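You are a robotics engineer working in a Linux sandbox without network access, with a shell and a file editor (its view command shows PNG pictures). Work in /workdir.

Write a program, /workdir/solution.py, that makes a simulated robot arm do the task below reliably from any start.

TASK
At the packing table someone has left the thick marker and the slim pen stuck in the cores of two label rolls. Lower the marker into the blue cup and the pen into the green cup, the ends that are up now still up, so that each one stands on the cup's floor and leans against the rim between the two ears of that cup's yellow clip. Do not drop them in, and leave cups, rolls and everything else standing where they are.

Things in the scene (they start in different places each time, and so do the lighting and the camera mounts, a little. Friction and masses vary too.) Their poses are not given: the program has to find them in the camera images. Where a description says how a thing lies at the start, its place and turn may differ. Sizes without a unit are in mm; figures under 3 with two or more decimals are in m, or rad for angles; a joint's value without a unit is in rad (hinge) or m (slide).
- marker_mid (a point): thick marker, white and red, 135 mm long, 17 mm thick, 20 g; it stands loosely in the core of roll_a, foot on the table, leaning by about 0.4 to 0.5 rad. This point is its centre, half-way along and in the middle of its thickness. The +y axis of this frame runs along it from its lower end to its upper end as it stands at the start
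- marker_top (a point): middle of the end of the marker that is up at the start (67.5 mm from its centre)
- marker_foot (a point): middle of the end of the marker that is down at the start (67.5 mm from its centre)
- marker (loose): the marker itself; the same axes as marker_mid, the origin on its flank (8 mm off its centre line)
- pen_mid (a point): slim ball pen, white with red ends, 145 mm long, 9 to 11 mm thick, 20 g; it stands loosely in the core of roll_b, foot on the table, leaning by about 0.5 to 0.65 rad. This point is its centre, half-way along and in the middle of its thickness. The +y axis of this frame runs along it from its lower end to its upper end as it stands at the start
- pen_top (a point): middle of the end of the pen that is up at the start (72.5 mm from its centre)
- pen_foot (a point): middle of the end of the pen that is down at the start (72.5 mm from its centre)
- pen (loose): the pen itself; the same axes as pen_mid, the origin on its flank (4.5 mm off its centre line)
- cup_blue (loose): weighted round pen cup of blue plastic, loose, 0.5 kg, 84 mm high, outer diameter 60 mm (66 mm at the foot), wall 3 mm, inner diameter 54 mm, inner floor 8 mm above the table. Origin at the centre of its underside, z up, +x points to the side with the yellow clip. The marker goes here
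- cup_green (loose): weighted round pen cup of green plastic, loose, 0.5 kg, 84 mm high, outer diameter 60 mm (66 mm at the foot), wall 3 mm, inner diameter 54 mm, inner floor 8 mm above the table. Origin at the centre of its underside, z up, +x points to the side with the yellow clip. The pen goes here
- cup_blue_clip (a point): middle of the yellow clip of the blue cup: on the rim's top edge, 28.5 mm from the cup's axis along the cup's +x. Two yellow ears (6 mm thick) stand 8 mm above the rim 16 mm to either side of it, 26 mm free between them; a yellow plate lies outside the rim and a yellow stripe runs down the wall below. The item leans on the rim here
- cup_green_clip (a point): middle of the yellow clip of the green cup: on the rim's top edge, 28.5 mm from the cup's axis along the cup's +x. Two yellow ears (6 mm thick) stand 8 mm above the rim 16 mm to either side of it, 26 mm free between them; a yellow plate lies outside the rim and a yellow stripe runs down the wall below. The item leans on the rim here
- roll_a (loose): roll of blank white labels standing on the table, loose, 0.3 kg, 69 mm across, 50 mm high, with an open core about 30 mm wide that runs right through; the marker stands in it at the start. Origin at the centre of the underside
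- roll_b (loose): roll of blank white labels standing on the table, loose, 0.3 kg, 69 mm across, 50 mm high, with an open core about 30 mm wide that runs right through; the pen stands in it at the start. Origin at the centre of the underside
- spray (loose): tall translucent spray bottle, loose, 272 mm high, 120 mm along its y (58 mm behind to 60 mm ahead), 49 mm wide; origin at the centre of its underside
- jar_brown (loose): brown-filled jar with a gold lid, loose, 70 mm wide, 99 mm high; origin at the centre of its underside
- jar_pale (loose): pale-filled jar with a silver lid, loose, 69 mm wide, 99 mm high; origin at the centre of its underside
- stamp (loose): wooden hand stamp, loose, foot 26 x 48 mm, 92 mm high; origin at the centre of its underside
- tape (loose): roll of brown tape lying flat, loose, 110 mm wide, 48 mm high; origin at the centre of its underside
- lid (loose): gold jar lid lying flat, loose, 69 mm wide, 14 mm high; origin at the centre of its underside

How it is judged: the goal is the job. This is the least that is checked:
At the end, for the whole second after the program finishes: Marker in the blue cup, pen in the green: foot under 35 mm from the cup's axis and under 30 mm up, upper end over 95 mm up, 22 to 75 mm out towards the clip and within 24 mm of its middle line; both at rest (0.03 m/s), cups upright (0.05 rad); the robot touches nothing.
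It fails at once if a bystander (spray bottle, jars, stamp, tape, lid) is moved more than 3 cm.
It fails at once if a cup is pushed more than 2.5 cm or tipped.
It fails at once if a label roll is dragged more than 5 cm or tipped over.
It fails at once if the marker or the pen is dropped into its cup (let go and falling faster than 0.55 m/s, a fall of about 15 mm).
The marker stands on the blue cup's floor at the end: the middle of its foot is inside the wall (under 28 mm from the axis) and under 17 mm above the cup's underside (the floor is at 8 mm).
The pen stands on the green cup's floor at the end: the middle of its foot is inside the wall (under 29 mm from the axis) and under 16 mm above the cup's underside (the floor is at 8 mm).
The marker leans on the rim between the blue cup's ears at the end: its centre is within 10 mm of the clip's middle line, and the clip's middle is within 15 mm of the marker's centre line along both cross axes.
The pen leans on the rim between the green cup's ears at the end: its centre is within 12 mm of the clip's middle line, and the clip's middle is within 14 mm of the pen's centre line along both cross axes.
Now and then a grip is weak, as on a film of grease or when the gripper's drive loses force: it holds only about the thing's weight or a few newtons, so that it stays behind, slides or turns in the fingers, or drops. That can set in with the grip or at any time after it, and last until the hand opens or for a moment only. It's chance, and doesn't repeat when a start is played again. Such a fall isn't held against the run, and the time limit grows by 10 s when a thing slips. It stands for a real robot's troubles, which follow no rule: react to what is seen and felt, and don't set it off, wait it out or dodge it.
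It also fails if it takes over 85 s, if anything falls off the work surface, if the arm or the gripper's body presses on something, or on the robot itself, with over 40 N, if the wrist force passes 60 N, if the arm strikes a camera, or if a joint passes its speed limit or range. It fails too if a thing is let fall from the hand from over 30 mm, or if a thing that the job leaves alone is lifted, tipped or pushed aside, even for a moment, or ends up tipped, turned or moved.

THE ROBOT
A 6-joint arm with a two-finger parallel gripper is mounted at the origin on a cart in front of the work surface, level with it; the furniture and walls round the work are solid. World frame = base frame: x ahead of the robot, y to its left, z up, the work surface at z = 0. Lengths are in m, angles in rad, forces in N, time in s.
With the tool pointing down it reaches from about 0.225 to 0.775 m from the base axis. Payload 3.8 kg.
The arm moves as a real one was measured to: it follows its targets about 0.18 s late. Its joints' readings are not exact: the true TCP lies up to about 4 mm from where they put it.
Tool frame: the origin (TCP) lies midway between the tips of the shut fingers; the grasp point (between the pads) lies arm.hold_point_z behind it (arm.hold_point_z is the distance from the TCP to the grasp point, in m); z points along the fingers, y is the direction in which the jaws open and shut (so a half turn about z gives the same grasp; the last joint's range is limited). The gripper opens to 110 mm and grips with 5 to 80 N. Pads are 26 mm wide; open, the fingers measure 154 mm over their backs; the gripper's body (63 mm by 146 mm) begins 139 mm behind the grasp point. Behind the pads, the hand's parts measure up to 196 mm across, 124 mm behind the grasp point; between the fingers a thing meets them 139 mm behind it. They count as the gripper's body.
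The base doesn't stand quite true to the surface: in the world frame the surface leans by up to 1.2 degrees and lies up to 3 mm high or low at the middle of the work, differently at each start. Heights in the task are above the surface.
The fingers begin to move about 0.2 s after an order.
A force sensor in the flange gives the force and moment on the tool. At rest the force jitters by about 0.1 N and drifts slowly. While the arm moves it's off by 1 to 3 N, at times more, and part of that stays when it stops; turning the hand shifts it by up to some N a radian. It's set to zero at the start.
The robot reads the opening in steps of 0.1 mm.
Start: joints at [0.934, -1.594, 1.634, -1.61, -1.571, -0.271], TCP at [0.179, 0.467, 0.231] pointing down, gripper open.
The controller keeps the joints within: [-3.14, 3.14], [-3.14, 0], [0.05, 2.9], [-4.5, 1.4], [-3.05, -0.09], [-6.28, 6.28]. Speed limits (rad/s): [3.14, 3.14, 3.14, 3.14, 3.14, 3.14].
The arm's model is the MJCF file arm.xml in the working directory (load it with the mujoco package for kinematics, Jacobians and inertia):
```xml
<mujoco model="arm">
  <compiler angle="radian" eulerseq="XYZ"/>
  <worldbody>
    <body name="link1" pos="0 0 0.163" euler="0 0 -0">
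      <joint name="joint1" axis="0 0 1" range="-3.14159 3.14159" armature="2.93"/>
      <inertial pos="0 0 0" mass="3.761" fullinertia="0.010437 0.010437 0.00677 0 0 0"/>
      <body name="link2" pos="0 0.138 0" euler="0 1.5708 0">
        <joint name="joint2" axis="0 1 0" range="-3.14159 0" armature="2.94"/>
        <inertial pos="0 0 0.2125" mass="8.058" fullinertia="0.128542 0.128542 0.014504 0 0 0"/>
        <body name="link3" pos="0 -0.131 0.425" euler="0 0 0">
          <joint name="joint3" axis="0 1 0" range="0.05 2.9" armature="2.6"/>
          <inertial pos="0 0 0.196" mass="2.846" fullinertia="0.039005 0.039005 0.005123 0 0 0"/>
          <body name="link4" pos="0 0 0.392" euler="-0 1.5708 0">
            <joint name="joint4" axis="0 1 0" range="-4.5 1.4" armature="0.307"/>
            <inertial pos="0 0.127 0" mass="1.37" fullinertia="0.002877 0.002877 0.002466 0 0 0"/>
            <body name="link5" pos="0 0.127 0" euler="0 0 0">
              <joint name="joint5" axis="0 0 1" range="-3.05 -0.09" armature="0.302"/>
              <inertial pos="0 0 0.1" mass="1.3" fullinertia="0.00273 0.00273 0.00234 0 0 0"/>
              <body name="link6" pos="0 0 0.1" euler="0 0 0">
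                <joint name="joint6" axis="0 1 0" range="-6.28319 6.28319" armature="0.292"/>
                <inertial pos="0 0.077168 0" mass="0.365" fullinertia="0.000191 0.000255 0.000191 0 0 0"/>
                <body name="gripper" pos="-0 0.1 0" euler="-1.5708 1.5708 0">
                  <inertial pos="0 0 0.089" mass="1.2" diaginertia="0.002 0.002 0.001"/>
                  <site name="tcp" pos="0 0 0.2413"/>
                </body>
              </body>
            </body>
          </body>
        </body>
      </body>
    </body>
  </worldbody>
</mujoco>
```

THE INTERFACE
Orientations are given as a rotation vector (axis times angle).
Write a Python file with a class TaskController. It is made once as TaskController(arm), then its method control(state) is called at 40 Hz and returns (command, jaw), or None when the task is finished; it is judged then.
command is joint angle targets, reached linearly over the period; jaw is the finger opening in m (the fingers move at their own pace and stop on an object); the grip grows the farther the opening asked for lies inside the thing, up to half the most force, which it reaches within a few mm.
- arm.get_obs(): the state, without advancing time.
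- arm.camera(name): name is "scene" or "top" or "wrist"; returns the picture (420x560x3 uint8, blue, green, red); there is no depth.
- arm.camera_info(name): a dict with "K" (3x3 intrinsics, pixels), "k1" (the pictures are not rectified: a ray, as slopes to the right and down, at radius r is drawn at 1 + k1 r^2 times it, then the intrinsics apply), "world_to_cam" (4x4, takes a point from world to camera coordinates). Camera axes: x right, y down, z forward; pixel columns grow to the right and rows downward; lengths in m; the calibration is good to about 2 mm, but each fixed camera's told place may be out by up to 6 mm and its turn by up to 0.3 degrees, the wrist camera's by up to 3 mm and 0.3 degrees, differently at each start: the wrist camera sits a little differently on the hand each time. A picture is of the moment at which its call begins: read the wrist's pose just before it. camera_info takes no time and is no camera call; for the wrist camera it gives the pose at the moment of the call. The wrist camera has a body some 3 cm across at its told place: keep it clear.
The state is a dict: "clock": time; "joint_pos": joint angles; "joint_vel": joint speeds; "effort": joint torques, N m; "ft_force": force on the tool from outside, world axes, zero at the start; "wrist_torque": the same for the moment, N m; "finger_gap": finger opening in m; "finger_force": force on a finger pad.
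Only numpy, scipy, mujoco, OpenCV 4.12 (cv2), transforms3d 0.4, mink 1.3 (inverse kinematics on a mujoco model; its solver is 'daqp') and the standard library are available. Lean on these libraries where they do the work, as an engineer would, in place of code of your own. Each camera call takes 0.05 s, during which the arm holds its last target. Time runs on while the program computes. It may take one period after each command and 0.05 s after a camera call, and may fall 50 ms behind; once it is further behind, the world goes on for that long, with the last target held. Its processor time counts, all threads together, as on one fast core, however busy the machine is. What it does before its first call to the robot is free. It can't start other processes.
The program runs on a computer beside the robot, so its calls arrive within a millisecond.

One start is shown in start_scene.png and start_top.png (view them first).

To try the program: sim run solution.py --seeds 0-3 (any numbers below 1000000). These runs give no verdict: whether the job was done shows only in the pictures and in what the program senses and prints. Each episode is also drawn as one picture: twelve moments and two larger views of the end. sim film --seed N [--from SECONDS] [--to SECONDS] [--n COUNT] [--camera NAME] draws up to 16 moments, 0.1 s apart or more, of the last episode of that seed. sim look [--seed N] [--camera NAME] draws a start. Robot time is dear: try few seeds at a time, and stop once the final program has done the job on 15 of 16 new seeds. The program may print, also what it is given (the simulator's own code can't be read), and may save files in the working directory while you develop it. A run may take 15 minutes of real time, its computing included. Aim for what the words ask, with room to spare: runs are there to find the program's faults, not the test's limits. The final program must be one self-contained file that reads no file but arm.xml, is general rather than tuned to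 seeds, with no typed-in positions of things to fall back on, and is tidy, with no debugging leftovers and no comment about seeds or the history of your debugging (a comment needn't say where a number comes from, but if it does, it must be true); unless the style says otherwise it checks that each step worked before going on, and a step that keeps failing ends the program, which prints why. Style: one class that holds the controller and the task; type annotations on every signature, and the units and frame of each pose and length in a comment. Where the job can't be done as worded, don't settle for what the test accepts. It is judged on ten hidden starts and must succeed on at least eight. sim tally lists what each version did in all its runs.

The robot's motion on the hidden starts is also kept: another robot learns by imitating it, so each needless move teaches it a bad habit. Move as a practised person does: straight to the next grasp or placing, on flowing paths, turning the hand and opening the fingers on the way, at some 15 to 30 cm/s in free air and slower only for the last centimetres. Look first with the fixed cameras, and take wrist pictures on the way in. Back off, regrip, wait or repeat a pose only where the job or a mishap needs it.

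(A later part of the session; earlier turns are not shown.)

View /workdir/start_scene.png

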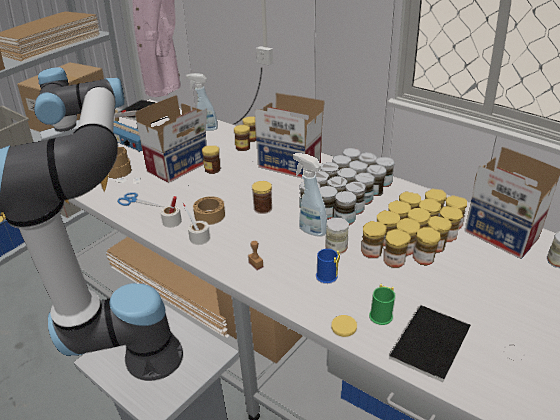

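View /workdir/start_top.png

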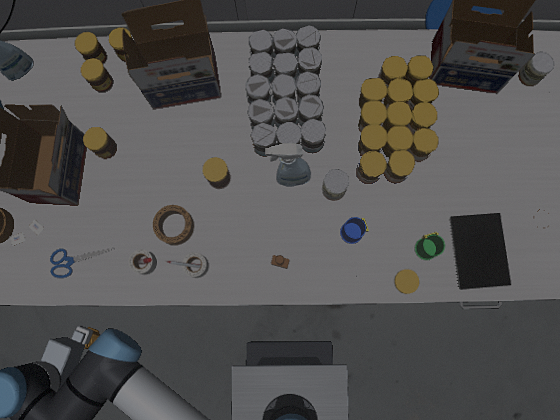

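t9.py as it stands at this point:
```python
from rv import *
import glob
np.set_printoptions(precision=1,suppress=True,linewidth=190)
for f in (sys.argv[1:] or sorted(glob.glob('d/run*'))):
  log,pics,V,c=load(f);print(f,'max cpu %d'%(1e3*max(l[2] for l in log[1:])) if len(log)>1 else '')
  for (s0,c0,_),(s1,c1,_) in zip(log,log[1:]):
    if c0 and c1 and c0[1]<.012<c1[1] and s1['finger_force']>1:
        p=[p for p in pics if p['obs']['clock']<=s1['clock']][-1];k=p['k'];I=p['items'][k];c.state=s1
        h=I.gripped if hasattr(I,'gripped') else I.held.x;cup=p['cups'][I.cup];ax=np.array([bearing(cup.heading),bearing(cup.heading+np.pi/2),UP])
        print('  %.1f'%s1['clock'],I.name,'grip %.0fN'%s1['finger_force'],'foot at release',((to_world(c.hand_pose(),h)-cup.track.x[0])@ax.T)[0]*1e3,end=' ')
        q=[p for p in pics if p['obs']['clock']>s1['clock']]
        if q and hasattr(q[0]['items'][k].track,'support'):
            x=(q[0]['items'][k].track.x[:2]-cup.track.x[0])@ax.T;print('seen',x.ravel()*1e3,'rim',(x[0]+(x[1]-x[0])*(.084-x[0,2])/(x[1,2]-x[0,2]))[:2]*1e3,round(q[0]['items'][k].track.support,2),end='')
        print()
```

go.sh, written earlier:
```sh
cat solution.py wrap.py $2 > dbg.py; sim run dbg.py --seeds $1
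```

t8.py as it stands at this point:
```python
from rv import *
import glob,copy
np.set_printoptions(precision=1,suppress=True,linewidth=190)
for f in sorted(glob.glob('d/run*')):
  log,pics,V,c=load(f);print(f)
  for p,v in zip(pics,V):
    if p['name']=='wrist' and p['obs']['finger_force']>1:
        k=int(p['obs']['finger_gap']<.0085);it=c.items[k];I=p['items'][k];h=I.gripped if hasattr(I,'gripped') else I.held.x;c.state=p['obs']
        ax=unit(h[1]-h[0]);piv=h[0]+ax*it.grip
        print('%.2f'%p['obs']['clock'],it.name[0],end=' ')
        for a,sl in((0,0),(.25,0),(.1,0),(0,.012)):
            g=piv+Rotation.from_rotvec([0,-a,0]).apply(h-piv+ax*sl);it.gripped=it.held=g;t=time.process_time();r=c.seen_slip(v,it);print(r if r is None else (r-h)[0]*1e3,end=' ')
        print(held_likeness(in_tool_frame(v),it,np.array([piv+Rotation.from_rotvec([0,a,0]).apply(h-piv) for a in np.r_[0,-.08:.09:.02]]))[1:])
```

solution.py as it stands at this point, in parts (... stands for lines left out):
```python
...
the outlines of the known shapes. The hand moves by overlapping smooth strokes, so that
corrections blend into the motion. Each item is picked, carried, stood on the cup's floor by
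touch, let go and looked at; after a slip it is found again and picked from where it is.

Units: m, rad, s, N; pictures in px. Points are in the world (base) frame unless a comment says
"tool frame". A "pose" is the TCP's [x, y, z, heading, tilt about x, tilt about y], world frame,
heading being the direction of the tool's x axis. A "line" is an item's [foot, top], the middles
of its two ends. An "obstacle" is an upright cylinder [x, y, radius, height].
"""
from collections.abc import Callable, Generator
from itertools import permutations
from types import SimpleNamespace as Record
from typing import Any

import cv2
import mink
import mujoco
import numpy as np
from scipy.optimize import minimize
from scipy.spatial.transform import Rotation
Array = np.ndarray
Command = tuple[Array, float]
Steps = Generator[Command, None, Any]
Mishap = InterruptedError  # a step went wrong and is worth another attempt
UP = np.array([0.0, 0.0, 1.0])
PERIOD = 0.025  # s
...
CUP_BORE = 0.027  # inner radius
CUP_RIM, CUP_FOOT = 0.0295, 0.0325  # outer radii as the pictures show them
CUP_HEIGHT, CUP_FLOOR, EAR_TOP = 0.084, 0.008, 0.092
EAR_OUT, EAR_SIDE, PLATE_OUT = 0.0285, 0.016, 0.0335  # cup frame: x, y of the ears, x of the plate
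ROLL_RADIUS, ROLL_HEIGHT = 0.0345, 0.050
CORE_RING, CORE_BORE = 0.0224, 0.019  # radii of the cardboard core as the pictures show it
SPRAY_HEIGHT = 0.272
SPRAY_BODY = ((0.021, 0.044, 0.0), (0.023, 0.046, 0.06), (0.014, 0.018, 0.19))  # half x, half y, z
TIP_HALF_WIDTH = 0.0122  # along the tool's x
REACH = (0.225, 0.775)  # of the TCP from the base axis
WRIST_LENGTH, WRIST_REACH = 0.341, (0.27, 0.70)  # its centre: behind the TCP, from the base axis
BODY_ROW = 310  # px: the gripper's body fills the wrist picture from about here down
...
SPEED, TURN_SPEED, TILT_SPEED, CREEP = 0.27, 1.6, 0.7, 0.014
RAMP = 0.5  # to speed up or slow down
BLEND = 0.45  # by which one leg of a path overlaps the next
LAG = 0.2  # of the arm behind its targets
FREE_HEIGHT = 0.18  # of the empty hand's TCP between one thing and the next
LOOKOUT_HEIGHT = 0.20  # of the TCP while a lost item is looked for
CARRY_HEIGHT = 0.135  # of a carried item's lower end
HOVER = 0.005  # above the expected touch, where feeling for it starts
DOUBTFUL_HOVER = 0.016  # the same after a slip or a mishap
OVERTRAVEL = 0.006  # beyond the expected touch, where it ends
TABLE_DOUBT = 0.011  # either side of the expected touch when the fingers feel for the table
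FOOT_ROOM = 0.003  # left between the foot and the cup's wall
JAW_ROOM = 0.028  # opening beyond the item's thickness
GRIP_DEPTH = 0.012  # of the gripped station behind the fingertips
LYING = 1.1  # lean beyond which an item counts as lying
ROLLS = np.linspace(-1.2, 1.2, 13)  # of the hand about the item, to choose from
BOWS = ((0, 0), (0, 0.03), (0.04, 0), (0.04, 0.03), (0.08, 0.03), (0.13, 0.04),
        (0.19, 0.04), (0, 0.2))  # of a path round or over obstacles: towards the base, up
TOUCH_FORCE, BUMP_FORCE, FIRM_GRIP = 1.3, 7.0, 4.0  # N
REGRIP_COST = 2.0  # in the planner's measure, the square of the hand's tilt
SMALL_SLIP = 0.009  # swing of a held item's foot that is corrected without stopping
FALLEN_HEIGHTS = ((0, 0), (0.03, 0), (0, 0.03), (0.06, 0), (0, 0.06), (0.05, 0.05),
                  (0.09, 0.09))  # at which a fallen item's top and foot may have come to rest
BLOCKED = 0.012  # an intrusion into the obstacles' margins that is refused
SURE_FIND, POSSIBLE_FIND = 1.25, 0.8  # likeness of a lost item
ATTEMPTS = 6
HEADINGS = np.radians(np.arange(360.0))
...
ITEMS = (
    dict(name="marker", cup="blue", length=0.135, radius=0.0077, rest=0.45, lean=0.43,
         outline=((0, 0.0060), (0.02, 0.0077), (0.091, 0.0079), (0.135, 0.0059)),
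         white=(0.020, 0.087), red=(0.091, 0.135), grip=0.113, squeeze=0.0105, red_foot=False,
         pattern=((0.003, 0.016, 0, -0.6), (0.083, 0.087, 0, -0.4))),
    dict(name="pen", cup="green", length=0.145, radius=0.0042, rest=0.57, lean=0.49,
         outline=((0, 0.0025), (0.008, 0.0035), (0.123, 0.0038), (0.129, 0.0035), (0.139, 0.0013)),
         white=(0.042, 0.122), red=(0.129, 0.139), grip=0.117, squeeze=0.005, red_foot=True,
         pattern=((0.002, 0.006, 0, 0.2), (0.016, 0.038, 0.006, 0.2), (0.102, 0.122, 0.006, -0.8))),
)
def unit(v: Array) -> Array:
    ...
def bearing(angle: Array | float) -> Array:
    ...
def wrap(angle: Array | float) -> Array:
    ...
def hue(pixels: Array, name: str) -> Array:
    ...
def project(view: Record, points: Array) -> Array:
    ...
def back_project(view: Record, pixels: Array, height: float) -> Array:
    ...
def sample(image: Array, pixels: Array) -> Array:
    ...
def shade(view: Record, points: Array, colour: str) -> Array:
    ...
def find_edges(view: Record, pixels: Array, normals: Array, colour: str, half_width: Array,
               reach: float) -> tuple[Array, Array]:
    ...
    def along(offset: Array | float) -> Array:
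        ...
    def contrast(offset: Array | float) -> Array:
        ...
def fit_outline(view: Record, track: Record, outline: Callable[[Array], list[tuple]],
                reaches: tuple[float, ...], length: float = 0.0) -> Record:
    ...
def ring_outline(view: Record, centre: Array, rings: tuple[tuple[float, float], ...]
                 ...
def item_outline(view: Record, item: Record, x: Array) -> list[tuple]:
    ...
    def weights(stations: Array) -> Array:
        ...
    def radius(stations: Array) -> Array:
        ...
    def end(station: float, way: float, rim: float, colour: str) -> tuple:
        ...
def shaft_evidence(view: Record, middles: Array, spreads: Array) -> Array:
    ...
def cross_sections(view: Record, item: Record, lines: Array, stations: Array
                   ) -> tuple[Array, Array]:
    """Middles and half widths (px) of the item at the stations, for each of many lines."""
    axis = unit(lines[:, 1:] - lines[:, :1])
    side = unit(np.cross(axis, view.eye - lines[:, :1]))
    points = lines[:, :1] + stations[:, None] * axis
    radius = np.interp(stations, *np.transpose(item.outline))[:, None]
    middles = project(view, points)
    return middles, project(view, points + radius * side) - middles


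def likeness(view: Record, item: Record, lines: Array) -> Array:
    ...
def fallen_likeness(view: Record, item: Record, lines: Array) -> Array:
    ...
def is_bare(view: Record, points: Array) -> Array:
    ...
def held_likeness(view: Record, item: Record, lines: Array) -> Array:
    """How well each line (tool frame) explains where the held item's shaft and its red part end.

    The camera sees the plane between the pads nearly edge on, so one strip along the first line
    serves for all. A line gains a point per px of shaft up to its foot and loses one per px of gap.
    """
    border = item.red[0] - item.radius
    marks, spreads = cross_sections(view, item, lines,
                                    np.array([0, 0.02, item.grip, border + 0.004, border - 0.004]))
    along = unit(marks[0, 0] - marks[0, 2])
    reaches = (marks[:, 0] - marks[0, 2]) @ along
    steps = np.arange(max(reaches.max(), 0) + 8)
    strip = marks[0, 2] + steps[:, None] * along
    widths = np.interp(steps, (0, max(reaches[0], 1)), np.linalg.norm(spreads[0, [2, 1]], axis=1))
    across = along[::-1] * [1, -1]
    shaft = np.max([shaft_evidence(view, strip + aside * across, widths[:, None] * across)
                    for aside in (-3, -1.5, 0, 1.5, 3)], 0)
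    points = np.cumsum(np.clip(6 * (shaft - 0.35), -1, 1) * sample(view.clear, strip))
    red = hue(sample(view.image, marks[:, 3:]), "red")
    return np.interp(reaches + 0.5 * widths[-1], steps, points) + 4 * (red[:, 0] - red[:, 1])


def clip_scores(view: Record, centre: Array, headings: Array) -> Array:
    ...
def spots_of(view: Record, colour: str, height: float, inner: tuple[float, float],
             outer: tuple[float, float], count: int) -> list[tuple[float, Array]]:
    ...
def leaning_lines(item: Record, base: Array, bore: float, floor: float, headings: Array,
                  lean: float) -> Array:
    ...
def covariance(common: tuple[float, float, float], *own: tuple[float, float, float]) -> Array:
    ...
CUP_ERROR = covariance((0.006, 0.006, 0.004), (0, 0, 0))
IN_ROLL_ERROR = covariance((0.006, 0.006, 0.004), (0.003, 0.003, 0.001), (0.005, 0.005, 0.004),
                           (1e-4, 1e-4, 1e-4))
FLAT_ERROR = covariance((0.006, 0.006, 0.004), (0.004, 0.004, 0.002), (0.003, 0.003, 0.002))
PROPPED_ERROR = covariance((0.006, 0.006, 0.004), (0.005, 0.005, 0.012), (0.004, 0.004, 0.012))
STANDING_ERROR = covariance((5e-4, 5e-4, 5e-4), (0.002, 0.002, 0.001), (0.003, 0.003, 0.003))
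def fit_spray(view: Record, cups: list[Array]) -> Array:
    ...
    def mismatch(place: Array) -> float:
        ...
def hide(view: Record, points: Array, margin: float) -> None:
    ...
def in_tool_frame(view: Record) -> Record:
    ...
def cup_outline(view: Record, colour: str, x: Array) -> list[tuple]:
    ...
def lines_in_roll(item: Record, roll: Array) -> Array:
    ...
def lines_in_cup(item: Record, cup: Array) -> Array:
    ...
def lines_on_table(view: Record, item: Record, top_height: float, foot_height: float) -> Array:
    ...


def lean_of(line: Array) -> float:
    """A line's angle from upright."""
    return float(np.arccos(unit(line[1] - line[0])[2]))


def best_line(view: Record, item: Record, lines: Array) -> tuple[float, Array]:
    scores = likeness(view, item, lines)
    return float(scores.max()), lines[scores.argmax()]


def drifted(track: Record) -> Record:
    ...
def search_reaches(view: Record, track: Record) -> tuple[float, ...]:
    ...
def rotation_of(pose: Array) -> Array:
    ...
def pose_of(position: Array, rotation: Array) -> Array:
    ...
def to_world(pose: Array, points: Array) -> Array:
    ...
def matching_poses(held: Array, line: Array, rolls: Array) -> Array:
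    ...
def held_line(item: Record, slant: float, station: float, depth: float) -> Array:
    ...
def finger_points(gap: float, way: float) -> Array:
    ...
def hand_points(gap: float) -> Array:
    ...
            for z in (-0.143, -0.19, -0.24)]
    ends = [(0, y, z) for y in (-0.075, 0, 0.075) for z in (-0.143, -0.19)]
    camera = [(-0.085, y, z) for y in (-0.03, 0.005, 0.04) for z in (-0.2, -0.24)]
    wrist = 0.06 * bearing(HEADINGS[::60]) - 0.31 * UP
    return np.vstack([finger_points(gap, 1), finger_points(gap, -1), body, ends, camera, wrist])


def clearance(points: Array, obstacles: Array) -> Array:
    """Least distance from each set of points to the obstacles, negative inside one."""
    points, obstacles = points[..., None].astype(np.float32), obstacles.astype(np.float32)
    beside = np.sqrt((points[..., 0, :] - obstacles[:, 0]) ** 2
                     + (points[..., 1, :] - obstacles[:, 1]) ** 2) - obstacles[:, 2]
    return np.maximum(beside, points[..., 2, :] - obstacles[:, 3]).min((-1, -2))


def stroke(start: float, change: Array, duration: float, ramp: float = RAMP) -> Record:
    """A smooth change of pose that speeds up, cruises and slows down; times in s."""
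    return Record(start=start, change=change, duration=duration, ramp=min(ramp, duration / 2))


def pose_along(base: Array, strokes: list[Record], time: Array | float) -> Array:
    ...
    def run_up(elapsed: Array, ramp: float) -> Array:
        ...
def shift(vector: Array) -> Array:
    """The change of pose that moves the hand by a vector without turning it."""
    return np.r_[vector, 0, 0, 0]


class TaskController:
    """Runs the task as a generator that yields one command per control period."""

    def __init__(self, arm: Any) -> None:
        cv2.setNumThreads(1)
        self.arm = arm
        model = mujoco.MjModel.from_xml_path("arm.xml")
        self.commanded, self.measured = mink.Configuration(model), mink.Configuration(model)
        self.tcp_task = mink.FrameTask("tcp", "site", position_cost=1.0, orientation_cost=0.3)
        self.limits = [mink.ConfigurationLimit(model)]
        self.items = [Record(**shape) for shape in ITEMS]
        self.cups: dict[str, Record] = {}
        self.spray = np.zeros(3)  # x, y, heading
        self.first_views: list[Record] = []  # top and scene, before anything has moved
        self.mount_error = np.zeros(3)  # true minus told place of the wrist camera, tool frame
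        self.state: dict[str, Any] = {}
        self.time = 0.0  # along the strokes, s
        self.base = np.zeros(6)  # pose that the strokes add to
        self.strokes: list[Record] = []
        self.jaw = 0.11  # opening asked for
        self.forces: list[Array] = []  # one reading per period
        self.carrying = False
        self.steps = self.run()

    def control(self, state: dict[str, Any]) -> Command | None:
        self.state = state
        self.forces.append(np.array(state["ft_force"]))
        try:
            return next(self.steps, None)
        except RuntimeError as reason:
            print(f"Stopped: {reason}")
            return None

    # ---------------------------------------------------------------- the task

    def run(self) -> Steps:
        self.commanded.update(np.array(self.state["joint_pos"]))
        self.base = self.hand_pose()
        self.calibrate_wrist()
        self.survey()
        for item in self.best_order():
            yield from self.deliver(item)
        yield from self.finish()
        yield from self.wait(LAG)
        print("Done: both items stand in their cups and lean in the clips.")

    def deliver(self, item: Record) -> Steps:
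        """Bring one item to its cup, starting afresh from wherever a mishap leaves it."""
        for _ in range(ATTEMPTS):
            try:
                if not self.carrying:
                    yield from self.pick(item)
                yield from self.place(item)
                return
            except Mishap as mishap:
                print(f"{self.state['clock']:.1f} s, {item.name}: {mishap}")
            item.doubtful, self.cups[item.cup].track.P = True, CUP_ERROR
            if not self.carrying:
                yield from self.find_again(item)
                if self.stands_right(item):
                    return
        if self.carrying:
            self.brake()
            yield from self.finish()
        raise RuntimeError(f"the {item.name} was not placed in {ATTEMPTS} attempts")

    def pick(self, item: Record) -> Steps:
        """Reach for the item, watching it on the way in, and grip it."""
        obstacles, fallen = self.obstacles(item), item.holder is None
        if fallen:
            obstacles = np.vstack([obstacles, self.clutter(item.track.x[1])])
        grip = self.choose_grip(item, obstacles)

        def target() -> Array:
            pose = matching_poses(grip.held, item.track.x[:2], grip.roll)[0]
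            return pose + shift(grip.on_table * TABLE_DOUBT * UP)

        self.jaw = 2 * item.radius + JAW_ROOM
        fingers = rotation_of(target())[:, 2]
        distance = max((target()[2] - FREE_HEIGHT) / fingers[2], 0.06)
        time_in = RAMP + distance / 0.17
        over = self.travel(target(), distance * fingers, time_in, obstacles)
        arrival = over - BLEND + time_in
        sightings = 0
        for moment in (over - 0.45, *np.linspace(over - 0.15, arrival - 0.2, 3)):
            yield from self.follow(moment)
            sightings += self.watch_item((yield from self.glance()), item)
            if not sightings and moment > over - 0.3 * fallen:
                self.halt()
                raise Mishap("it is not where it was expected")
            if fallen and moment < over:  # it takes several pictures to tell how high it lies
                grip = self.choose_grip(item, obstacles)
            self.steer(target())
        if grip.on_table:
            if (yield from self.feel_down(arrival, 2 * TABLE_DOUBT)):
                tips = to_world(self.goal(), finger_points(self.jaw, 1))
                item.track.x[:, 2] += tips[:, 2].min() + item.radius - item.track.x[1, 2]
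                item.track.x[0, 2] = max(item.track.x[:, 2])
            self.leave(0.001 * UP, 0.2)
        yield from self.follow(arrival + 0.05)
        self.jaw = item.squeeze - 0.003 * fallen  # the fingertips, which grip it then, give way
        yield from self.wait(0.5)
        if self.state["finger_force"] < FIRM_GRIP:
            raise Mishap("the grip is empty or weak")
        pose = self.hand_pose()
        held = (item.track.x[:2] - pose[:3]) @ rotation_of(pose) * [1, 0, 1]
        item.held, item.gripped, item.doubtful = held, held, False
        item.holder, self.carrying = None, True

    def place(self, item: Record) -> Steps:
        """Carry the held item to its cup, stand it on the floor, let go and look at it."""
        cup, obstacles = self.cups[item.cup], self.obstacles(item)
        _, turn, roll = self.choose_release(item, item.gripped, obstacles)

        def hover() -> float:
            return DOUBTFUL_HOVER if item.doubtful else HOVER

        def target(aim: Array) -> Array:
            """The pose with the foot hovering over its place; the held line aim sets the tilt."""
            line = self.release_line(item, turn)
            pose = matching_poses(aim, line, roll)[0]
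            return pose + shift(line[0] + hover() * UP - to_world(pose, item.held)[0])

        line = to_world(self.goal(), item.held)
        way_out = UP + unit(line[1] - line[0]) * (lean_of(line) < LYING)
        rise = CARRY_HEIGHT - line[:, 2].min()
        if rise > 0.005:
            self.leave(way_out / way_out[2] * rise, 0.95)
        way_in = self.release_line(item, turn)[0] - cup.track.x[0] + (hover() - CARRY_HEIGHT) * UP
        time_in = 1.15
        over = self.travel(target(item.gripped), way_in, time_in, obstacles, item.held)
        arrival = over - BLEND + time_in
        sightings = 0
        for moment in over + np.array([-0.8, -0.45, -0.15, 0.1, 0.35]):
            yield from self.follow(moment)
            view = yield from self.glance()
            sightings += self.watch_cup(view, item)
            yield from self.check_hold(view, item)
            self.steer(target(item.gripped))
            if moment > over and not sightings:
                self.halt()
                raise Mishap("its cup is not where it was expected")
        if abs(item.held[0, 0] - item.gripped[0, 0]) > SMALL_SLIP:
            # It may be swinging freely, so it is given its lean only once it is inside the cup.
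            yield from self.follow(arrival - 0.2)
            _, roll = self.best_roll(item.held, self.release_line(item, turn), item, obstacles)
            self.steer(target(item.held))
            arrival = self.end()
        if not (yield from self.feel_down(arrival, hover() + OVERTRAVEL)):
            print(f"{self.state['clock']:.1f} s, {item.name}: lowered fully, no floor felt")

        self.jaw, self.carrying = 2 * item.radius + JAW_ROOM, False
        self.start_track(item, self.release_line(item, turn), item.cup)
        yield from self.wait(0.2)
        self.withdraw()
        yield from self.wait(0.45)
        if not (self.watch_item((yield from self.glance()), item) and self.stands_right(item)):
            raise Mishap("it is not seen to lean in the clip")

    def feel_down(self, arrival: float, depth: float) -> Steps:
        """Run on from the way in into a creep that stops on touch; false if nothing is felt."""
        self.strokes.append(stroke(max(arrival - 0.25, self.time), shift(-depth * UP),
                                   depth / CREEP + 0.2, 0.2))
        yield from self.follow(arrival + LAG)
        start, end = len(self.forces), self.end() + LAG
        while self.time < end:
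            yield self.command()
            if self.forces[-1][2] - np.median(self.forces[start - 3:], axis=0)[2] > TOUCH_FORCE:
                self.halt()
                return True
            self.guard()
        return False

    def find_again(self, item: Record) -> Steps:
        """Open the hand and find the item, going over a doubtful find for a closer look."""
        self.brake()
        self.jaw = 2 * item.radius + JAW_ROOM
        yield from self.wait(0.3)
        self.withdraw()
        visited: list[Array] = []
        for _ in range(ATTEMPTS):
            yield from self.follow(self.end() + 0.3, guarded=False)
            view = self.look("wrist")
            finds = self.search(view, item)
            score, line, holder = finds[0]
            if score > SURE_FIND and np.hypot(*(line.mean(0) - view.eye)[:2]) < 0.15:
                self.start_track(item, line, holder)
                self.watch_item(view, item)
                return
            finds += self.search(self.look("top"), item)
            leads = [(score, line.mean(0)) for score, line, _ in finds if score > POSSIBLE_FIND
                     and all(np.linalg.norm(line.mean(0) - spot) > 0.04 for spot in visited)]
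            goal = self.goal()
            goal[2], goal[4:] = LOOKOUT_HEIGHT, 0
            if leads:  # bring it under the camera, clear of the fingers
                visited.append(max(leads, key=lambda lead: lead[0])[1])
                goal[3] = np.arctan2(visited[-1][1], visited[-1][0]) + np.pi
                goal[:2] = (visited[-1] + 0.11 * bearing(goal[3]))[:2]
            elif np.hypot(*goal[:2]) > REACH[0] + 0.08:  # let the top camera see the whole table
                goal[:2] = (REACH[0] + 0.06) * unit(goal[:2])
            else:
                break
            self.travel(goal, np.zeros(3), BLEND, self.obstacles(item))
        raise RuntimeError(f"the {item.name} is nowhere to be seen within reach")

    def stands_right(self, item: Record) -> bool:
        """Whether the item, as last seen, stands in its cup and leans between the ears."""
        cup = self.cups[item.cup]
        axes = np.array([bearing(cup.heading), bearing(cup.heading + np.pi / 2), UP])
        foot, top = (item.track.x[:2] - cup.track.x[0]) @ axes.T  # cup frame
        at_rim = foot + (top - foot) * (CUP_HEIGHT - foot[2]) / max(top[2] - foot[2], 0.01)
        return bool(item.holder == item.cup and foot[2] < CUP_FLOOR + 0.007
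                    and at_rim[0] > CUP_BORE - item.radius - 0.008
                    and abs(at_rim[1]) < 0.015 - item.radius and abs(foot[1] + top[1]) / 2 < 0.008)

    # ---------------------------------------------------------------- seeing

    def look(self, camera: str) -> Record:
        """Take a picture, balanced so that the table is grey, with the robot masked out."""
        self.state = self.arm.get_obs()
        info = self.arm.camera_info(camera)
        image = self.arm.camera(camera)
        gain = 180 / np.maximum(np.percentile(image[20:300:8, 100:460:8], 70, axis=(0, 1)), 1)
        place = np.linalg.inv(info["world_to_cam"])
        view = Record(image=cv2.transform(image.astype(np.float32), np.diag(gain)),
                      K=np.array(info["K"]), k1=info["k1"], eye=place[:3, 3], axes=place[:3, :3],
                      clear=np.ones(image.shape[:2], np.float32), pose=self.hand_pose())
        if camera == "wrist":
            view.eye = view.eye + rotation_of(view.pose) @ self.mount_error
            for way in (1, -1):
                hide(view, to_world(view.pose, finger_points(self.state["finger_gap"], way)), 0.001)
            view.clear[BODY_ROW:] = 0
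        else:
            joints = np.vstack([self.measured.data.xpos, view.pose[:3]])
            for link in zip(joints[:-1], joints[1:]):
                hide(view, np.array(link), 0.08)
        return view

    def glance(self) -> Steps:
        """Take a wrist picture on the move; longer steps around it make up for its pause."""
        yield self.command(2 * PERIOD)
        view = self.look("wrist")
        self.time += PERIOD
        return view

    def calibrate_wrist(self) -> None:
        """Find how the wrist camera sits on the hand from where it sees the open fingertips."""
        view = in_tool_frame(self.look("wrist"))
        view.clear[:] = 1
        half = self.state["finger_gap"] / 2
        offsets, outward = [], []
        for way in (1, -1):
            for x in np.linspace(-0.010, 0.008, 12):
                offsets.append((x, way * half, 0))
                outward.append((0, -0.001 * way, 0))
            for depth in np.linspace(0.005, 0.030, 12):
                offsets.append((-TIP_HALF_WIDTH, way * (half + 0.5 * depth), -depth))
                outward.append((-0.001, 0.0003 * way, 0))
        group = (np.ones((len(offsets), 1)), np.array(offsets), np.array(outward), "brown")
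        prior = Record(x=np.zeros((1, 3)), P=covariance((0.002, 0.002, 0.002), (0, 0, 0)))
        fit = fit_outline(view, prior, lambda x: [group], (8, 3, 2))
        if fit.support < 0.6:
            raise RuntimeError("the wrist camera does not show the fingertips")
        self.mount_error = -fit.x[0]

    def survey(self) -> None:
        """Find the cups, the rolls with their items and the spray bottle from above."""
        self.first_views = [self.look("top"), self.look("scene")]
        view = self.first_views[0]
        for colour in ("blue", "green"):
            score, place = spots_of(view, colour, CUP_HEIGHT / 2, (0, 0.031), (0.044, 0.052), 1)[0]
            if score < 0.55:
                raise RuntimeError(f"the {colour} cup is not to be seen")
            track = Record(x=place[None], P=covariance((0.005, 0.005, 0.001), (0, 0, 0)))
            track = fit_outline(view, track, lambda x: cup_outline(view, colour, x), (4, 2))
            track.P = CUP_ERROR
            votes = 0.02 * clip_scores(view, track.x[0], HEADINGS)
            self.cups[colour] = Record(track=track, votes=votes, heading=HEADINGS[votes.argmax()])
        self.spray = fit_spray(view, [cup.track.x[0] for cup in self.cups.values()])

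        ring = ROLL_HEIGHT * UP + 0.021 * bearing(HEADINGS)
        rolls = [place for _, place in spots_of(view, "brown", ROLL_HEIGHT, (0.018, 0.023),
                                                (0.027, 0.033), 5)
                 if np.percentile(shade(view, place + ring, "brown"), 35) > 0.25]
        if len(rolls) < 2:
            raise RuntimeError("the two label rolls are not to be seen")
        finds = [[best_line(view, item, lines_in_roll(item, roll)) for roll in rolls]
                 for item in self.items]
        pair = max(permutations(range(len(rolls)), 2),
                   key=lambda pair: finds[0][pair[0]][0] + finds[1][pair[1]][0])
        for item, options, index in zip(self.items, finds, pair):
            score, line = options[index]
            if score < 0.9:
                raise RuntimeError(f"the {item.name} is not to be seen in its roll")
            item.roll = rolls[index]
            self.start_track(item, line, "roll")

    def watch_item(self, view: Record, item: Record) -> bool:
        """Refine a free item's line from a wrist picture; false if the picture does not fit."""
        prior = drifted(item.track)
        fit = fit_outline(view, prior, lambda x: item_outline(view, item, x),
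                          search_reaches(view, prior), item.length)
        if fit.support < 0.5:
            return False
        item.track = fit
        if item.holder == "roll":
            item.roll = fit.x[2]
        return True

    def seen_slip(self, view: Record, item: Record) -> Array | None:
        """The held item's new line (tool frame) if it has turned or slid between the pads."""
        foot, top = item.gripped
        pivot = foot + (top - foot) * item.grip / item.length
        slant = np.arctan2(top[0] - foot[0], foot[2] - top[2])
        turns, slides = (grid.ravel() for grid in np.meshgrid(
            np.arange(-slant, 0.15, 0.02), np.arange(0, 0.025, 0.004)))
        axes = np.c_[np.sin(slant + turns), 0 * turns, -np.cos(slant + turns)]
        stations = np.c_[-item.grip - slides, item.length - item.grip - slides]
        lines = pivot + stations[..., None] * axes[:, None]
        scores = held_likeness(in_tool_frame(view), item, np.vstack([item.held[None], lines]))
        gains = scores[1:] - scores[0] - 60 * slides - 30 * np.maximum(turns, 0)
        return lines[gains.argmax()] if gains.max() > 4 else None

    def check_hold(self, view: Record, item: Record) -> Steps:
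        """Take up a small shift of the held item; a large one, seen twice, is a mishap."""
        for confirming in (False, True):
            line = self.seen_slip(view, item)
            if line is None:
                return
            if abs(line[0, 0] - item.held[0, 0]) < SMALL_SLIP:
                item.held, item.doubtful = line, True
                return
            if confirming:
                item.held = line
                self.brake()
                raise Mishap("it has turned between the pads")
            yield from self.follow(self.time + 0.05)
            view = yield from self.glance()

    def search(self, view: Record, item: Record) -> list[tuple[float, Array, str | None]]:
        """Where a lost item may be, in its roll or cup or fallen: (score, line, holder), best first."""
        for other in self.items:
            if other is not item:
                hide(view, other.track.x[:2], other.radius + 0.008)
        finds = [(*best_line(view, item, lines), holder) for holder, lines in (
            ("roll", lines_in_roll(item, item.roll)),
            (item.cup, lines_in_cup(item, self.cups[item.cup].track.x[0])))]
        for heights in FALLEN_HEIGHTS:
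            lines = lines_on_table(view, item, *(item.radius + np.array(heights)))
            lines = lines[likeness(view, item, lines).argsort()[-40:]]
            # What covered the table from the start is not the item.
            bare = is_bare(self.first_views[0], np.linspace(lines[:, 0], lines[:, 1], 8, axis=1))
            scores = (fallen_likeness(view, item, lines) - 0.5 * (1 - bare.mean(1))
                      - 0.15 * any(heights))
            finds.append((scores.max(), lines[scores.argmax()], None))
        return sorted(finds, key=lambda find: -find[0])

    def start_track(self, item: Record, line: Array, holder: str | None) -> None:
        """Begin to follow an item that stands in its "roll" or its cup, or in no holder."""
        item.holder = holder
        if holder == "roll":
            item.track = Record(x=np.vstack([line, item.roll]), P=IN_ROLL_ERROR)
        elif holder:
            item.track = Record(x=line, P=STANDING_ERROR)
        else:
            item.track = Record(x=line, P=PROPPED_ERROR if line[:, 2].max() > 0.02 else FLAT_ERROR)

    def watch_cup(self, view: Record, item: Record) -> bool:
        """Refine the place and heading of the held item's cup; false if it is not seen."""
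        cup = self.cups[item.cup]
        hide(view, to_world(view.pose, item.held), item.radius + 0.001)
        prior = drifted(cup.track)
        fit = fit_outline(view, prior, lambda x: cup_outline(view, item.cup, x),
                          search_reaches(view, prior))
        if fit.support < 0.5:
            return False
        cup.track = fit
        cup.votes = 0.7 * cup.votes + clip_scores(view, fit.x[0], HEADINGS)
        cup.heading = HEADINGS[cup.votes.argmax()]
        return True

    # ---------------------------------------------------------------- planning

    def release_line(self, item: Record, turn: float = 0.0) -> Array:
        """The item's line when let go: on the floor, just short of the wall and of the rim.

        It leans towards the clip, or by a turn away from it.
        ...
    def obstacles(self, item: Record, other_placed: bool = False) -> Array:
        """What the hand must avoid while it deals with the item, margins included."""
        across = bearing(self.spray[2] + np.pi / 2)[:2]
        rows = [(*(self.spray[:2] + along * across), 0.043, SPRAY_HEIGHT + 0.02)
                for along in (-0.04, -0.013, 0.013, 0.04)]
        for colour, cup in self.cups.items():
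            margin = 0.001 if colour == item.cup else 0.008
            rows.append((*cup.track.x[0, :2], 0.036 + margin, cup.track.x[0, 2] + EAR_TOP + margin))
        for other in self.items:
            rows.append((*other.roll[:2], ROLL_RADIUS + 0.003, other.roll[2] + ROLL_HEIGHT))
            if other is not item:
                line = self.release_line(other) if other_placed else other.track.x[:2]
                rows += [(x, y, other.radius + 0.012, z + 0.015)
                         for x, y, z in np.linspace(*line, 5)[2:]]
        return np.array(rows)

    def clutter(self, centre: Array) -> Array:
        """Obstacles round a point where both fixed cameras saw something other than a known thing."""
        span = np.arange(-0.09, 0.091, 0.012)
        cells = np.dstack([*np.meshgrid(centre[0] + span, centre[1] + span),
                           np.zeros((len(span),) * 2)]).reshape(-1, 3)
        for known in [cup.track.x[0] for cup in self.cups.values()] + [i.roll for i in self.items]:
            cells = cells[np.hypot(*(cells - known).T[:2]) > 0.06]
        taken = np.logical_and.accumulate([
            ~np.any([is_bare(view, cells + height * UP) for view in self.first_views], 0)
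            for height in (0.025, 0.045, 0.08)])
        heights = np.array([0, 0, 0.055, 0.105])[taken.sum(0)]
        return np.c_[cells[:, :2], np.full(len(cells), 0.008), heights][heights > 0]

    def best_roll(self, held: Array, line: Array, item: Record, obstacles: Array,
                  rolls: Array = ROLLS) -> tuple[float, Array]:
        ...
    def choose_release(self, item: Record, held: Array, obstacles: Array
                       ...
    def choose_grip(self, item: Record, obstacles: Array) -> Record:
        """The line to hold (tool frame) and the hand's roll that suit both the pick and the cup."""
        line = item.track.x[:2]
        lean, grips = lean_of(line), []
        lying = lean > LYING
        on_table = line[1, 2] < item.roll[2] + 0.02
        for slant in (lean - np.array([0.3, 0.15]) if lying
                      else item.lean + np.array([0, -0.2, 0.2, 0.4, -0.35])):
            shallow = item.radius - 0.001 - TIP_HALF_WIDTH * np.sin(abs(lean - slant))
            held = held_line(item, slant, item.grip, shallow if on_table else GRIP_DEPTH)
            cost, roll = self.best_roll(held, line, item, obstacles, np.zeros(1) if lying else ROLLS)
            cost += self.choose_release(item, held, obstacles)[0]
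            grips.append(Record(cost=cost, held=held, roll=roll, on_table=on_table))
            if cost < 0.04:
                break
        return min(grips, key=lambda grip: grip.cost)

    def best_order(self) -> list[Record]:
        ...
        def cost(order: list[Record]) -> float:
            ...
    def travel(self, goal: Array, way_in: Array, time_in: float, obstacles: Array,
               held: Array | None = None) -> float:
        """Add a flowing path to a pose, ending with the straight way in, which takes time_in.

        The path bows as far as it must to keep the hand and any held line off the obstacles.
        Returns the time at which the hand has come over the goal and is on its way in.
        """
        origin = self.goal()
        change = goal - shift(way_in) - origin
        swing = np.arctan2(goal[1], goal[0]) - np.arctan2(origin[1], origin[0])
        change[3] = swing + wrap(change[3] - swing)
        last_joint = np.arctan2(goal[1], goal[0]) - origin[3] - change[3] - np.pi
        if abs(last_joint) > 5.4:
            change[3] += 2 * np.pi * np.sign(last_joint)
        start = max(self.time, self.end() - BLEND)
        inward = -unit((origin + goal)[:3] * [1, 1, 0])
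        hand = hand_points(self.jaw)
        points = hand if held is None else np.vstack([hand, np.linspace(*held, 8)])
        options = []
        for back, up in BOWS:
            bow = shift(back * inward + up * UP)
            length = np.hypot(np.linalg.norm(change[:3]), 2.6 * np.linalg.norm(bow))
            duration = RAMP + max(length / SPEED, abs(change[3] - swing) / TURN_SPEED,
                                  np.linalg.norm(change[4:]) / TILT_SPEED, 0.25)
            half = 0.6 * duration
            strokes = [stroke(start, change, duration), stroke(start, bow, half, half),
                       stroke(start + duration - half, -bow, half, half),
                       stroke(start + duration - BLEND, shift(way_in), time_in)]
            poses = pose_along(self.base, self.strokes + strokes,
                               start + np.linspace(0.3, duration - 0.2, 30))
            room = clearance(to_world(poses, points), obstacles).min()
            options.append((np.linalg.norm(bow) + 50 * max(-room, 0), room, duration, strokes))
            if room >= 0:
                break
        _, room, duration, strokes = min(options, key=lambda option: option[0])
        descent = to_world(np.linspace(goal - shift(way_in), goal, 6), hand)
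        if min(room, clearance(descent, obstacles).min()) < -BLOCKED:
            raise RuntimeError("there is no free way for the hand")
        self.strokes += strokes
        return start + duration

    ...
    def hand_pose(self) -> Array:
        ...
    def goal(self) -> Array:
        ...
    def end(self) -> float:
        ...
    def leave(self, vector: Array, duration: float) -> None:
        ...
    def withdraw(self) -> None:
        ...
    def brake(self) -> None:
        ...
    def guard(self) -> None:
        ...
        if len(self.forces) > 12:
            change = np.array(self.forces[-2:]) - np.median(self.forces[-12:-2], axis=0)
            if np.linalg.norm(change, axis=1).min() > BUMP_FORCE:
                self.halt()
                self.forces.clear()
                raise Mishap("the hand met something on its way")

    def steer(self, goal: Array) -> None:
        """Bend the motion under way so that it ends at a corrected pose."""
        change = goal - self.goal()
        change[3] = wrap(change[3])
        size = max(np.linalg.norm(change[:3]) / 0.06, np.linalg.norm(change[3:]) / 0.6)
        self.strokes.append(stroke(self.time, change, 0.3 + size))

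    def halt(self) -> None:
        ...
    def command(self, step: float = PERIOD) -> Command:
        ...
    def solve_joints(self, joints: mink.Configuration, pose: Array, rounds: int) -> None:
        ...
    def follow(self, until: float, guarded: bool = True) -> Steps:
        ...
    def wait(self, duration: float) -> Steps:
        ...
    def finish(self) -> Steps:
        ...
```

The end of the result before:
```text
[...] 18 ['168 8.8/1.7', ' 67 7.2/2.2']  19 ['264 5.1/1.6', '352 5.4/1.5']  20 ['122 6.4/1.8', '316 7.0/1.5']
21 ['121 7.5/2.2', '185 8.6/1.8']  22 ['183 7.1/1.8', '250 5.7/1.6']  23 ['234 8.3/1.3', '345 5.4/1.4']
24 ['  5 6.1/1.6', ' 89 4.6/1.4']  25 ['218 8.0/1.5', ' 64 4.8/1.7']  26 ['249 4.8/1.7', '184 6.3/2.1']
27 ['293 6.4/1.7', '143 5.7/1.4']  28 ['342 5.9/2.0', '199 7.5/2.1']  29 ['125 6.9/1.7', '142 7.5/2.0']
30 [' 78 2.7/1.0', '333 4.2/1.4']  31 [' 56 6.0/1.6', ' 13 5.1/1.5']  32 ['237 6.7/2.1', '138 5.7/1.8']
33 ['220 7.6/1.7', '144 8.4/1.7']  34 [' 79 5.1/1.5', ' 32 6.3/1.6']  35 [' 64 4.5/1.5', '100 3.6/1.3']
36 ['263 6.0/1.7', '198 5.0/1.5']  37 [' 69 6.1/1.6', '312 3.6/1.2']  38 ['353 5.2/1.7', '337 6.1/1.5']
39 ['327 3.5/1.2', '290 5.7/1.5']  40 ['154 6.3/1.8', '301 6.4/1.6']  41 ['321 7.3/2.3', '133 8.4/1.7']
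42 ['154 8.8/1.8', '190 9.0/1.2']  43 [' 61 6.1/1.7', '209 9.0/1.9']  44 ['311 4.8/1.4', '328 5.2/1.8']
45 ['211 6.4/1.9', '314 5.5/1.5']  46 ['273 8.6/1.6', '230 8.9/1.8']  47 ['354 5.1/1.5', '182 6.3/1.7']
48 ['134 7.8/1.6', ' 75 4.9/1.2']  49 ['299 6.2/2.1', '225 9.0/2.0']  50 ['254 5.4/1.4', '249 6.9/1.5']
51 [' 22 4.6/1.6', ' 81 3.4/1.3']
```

```bash
cd /workdir; python - <<'E'
exec(open('ed.py').read())
between("    def watch_cup(","    # ---------------------------------------------------------------- planning",'''    def watch_cup(self, view: Record, colour: str) -> bool:
        """Refine a cup's place and heading from a wrist picture; false if it is not seen."""
        cup = self.cups[colour]
        prior = drifted(cup.track)
        fit = fit_outline(view, prior, lambda x: cup_outline(view, colour, x),
                          search_reaches(view, prior))
        if fit.support < 0.5:
            return False
        cup.track = fit
        scores = clip_scores(view, fit.x[0], HEADINGS) * (np.abs(wrap(HEADINGS - cup.heading)) < 0.4)
        cup.votes = 0.8 * cup.votes + scores * scores.max() ** 2  # clear sightings count most
        cup.heading = HEADINGS[cup.votes.argmax()]
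        return True

''')
rep("votes = 0.02 * clip_scores(view, track.x[0], HEADINGS)","votes = clip_scores(view, track.x[0], HEADINGS)")
rep('''            sightings += self.watch_cup(view, item)
            yield from self.check_hold(view, item)
            self.steer(target(item.gripped))
''','''            yield from self.check_hold(view, item)
            hide(view, to_world(view.pose, item.held), item.radius + 0.001)
            sightings += self.watch_cup(view, item.cup)
            self.steer(target(item.gripped), latest=arrival + 0.2)
''')
rep("            self.steer(target())\n","            self.steer(target(), latest=arrival + 0.3)\n")
between("    def steer(","    def halt(",'''    def steer(self, goal: Array, latest: float = np.inf) -> None:
        """Bend the motion under way so that it ends at a corrected pose by the latest time."""
        change = goal - self.goal()
        change[3] = wrap(change[3])
        duration = 0.3 + max(np.linalg.norm(change[:3]) / 0.06, np.linalg.norm(change[3:]) / 0.6)
        if self.time + duration > latest:
            self.halt()
            raise Mishap("the goal moved too far to be reached in one go")
        self.strokes.append(stroke(self.time, change, duration))

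''')
rep('''        if not (self.watch_item((yield from self.glance()), item) and self.stands_right(item)):
''','''        view = yield from self.glance()
        self.watch_cup(view, item.cup)
        if not (self.watch_item(view, item) and self.stands_right(item)):
''')
rep('''            finds = self.search(view, item)
''','''            for colour in self.cups:
                self.watch_cup(view, colour)
            finds = self.search(view, item)
''')
between("    border = item.red[0] - item.radius","    along = unit(marks",'''    axis = unit(lines[:, 1:] - lines[:, :1])
    facing = np.cross(unit(np.cross(axis, view.eye - lines[:, :1])), axis)
    stations = np.array([[0], [item.grip], [item.red[0] + 0.003], [item.red[0] - 0.003]])
    radii = np.array([[0.7 * item.outline[0][1]], [0], [item.radius], [item.radius]])
    marks = project(view, lines[:, :1] + stations * axis + radii * facing)
    _, spreads = cross_sections(view, item, lines[:1], np.array([item.grip, 0.02]))
''')
s=s.replace("marks[0, 2]","marks[0, 1]").replace("spreads[0, [2, 1]]","spreads[0]").replace("marks[:, 3:]","marks[:, 2:]").replace("reaches + 0.5 * widths[-1]","reaches")
rep("- 60 * slides - 30 * np.maximum(turns, 0)","- 60 * slides - 30 * np.maximum(turns, -0.1 * turns)")
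rep("            if abs(line[0, 0] - item.held[0, 0]) < SMALL_SLIP:","            if swing_between(line, item.held) < SMALL_SLIP:")
rep("abs(item.held[0, 0] - item.gripped[0, 0]) > SMALL_SLIP","swing_between(item.held, item.gripped) > SMALL_SLIP")
rep("def best_line(",'''def swing_between(line: Array, other: Array) -> float:
    """How far a line's foot lies off the axis of another line."""
    return float(np.linalg.norm(np.cross(line[0] - other[0], unit(other[1] - other[0]))))


def best_line(''')
between("def clearance(","def stroke(",'''def clearance(points: Array, obstacles: Array, margins: bool = True) -> Array:
    """Least distance from each set of points to the obstacles, negative inside one."""
    points = points[..., None].astype(np.float32)
    x, y, radius, height, margin = obstacles.astype(np.float32).T
    beside = np.sqrt((points[..., 0, :] - x) ** 2 + (points[..., 1, :] - y) ** 2) - radius
    return (np.maximum(beside, points[..., 2, :] - height) - margins * margin).min((-1, -2))


''')
rep("upright cylinder [x, y, radius, height].","upright cylinder [x, y, radius, height, margin]; the\nhand keeps out of the margin where it can.")
rep(" while it deals with the item, margins included."," while it deals with the item.")
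rep("0.043, SPRAY_HEIGHT + 0.02)","0.028, SPRAY_HEIGHT + 0.005, 0.015)")
rep('''            margin = 0.001 if colour == item.cup else 0.008
            rows.append((*cup.track.x[0, :2], 0.036 + margin, cup.track.x[0, 2] + EAR_TOP + margin))
''','''            x, y, z = cup.track.x[0]
            rows.append((x, y, 0.036, z + EAR_TOP - 0.002, 0.003 if colour == item.cup else 0.01))
''')
rep("ROLL_RADIUS + 0.003, other.roll[2] + ROLL_HEIGHT))","ROLL_RADIUS, other.roll[2] + ROLL_HEIGHT, 0.004))")
rep("(x, y, other.radius + 0.012, z + 0.015)","(x, y, other.radius, z + 0.003, 0.012)")
rep('''        return np.c_[cells[:, :2], np.full(len(cells), 0.008), heights][heights > 0]''','''        return np.array([(x, y, 0.002, height, 0.008)
                         for (x, y, _), height in zip(cells, heights) if height]).reshape(-1, 5)''')
rep('''            room = clearance(to_world(poses, points), obstacles).min()
            options.append((np.linalg.norm(bow) + 50 * max(-room, 0), room, duration, strokes))''','''            swept = to_world(poses, points).reshape(-1, 3)
            room = clearance(swept, obstacles)
            options.append((np.linalg.norm(bow) + 50 * max(-room, 0), swept, duration, strokes))''')
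rep("_, room, duration, strokes = min","_, swept, duration, strokes = min")
rep('''goal, 6), hand)
        if min(room, clearance(descent, obstacles).min()) < -BLOCKED:''','''goal, 6), hand).reshape(-1, 3)
        if clearance(np.vstack([swept, descent]), obstacles, margins=False) < 0:''')
between("BLOCKED = ","SURE_FIND","")
rep("np.array([0.3, 0.15]) if lying","np.array([0.3, 0.15, 0]) if lying")
save()
E
sed -i "s/k=int(p\['obs'\]\['finger_gap'\]<.0085)/k=p['k']/; s/p\['obs'\]\['finger_force'\]>1:/p['obs']['finger_force']>1 and p['items'][p['k']].holder is None:/" t8.py; python t8.py; rm d/run*; sh go.sh 10-15; sim tally | tail -2; python t9.py
```

```text
d/run_0.274_-0.009.pk
6.60 m [-28.    0.   11.9] [-14.8   0.   -8.2] [-36.9   0.    5.5] [-23.   0.   1.] [71.5 69.5 67.6 69.6 71.6 73.2 70.8 68.2 65. ]
6.72 m None [8.1 0.  7.6] [-1.   0.  -0.5] [3.4 0.  1.5] [62.4 64.4 66.4 68.4 69.8 71.6 70.7 68.2 65. ]
6.95 m None [8.1 0.  7.6] [5.9 0.  6.8] [4.3 0.  6.2] [61.2 63.2 65.2 67.2 69.3 71.2 70.9 68.4 65.3]
13.20 p None [0.3 0.  5.4] [-0.9  0.  -0.8] [-1.   0.  -0.8] [84.6 86.6 88.6 90.6 91.  88.9 86.9 84.8 82.8]
13.55 p None [0.9 0.  0.7] [-0.9  0.  -0.8] [-1.   0.  -0.8] [85.1 87.1 89.1 91.1 91.  89.  86.9 84.9 82.8]
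13.85 p None [0.9 0.  0.7] [0.3 0.  5.3] [-0.3  0.  -5.5] [82.1 84.1 86.1 88.1 90.2 89.  86.9 84.9 82.8]
14.10 p None [0.9 0.  0.7] [0.3 0.  5.3] [0.6 0.  5.6] [82.1 84.1 86.1 88.1 90.2 89.  86.9 84.9 82.8]
14.35 p None [2.7 0.  2.2] [2.7 0.  2.2] [ 3.5  0.  -2.3] [76.1 78.1 80.1 82.1 84.2 86.2 86.9 84.9 82.8]
d/run_0.282_-0.020.pk
d/run_0.324_0.009.pk
18.02 m [ 2.4  0.  11.8] [10.1  0.  33. ] [ 9.2  0.  30.9] [ 2.   0.  10.6] [146.8 147.7 148.7 149.7 150.7 151.8 152.9 154.1 155.3]
18.18 m [ 2.4  0.  11.8] [ 3.  0. 14.] [ 3.6  0.  16.1] [ 2.   0.  10.6] [148.4 149.3 150.3 151.3 152.3 153.4 154.6 155.7 157. ]
18.38 m [ 2.4  0.  11.8] [10.1  0.  33. ] [ 9.2  0.  30.9] [ 2.   0.  10.6] [144.7 145.6 146.5 147.5 148.6 149.7 150.8 152.  153.2]
18.68 m None [10.1  0.  33. ] [0.5 0.  2.9] [0.5 0.  3.2] [146.  146.9 147.8 148.8 149.9 151.  151.4 150.3 149.1]
18.93 m [1.8 0.  9.6] [0.9 0.  5.2] [ 2.4  0.  11.8] [ 2.   0.  10.6] [138.5 139.4 140.4 141.4 142.4 143.5 144.7 145.9 147. ]
19.18 m [1.8 0.  9.6] [ 4.3  0.  18.3] [ 4.3  0.  18.3] [ 2.   0.  10.6] [136.  137.  137.9 138.9 140.  141.1 142.2 143.4 144.6]
seed 10: ran (17.22 s, 0.45 s of it while the program computed)
  peaks (forces smoothed over 0.04 s; joint_speed as a share of its limit): {'wrist_N': 4.12, 'joint_speed': 0.59}
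  printed:
    d/run_0.309_-0.009.pk
    Done: both items stand in their cups and lean in the clips.
seed 11: ran (19.31 s, 0.31 s of it while the program computed)
  peaks (forces smoothed over 0.04 s; joint_speed as a share of its limit): {'wrist_N': 3.72, 'joint_speed': 0.56}
  printed:
    d/run_0.268_0.013.pk
    Done: both items stand in their cups and lean in the clips.
seed 12: ran (19.81 s, 0.48 s of it while the program computed)
  peaks (forces smoothed over 0.04 s; joint_speed as a share of its limit): {'wrist_N': 4.37, 'joint_speed': 0.52}
  printed:
    d/run_0.264_0.011.pk
    Done: both items stand in their cups and lean in the clips.
seed 13: ran (16.48 s, 0.36 s of it while the program computed)
  peaks (forces smoothed over 0.04 s; joint_speed as a share of its limit): {'wrist_N': 4.28, 'joint_speed': 0.54}
  printed:
    d/run_0.318_-0.017.pk
    Done: both items stand in their cups and lean in the clips.
seed 14: ran (17.07 s, 0.15 s of it while the program computed)
  peaks (forces smoothed over 0.04 s; joint_speed as a share of its limit): {'wrist_N': 5.55, 'joint_speed': 0.55}
  printed:
    d/run_0.264_0.012.pk
    Done: both items stand in their cups and lean in the clips.
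seed 15: ran (17.07 s, 0.32 s of it while the program computed)
  peaks (forces smoothed over 0.04 s; joint_speed as a share of its limit): {'wrist_N': 5.55, 'joint_speed': 0.55}
  printed:
    d/run_0.276_-0.032.pk
    Done: both items stand in their cups and lean in the clips.
seed 10 drawn, picture: /workdir/pics/film_33_10.png
seed 11 drawn, picture: /workdir/pics/film_33_11.png
seed 12 drawn, picture: /workdir/pics/film_33_12.png
seed 13 drawn, picture: /workdir/pics/film_33_13.png
seed 14 drawn, picture: /workdir/pics/film_33_14.png
seed 15 drawn, picture: /workdir/pics/film_33_15.png
6 run
version 9, dbg.py: 6 runs, on seeds 10-15; peak wrist force 6 N, highest fall 0 mm, largest shift of a thing to be left alone 1 mm
The program as it stands hasn't run.
d/run_0.264_0.011.pk max cpu 25
  8.7 pen grip 24N foot at release [-21.5  -0.    3.6] seen [-20.7   1.2   9.5  49.6  -2.8 136.2] rim [20.6 -1.2] 0.95
  17.2 marker grip 31N foot at release [-18.5  -0.    6.4] seen [-18.4  -0.5  10.7  39.5  -1.7 132.6] rim [16.4 -1.3] 0.98
d/run_0.264_0.012.pk max cpu 35
  6.7 marker grip 28N foot at release [-18.6   0.1  12. ] seen [-19.5  -1.7  11.1  39.5  -2.8 132.6] rim [15.9 -2.4] 0.98
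  14.5 pen grip 25N foot at release [-21.8   0.1   6.4] seen [-20.1   1.    9.6  51.1  -1.6 135.9] rim [21.8 -0.6] 1.0
d/run_0.268_0.013.pk max cpu 24
  9.0 pen grip 24N foot at release [-21.5  -0.1   7.7] seen [-20.4   2.8   9.4  49.5  -0.7 136.4] rim [20.6  0.8] 0.97
  16.7 marker grip 31N foot at release [-18.5   0.    9.9] seen [-19.3   0.4  11.1  40.4   0.2 132.2] rim [16.7  0.3] 0.98
d/run_0.276_-0.032.pk max cpu 32
  7.4 marker grip 34N foot at release [-18.5  -0.    7.8] seen [-19.   -0.7  11.1  39.9  -0.8 132.6] rim [16.3 -0.8] 0.95
  14.5 pen grip 25N foot at release [-21.7  -0.    4.1] seen [-20.3   0.8   9.6  50.4  -1.5 136.2] rim [21.2 -0.6] 0.85
d/run_0.309_-0.009.pk max cpu 23
  7.8 marker grip 32N foot at release [-18.5  -0.    9. ] seen [-18.8  -0.7  10.9  40.1  -1.3 132.4] rim [16.6 -1. ] 0.98
  14.7 pen grip 24N foot at release [-21.8   0.    9.2] seen [-21.9   1.2   9.2  46.4  -2.6 137.1] rim [18.1 -1.1] 0.87
d/run_0.318_-0.017.pk max cpu 27
  6.2 marker grip 28N foot at release [-18.5  -0.   10.1] seen [-19.3  -0.1  11.   39.6  -1.3 132.5] rim [16.1 -0.8] 0.95
  13.9 pen grip 25N foot at release [-21.6  -0.    7.5] seen [-20.    2.4   9.7  51.4  -2.2 135.8] rim [22.1 -0.3] 0.9
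```

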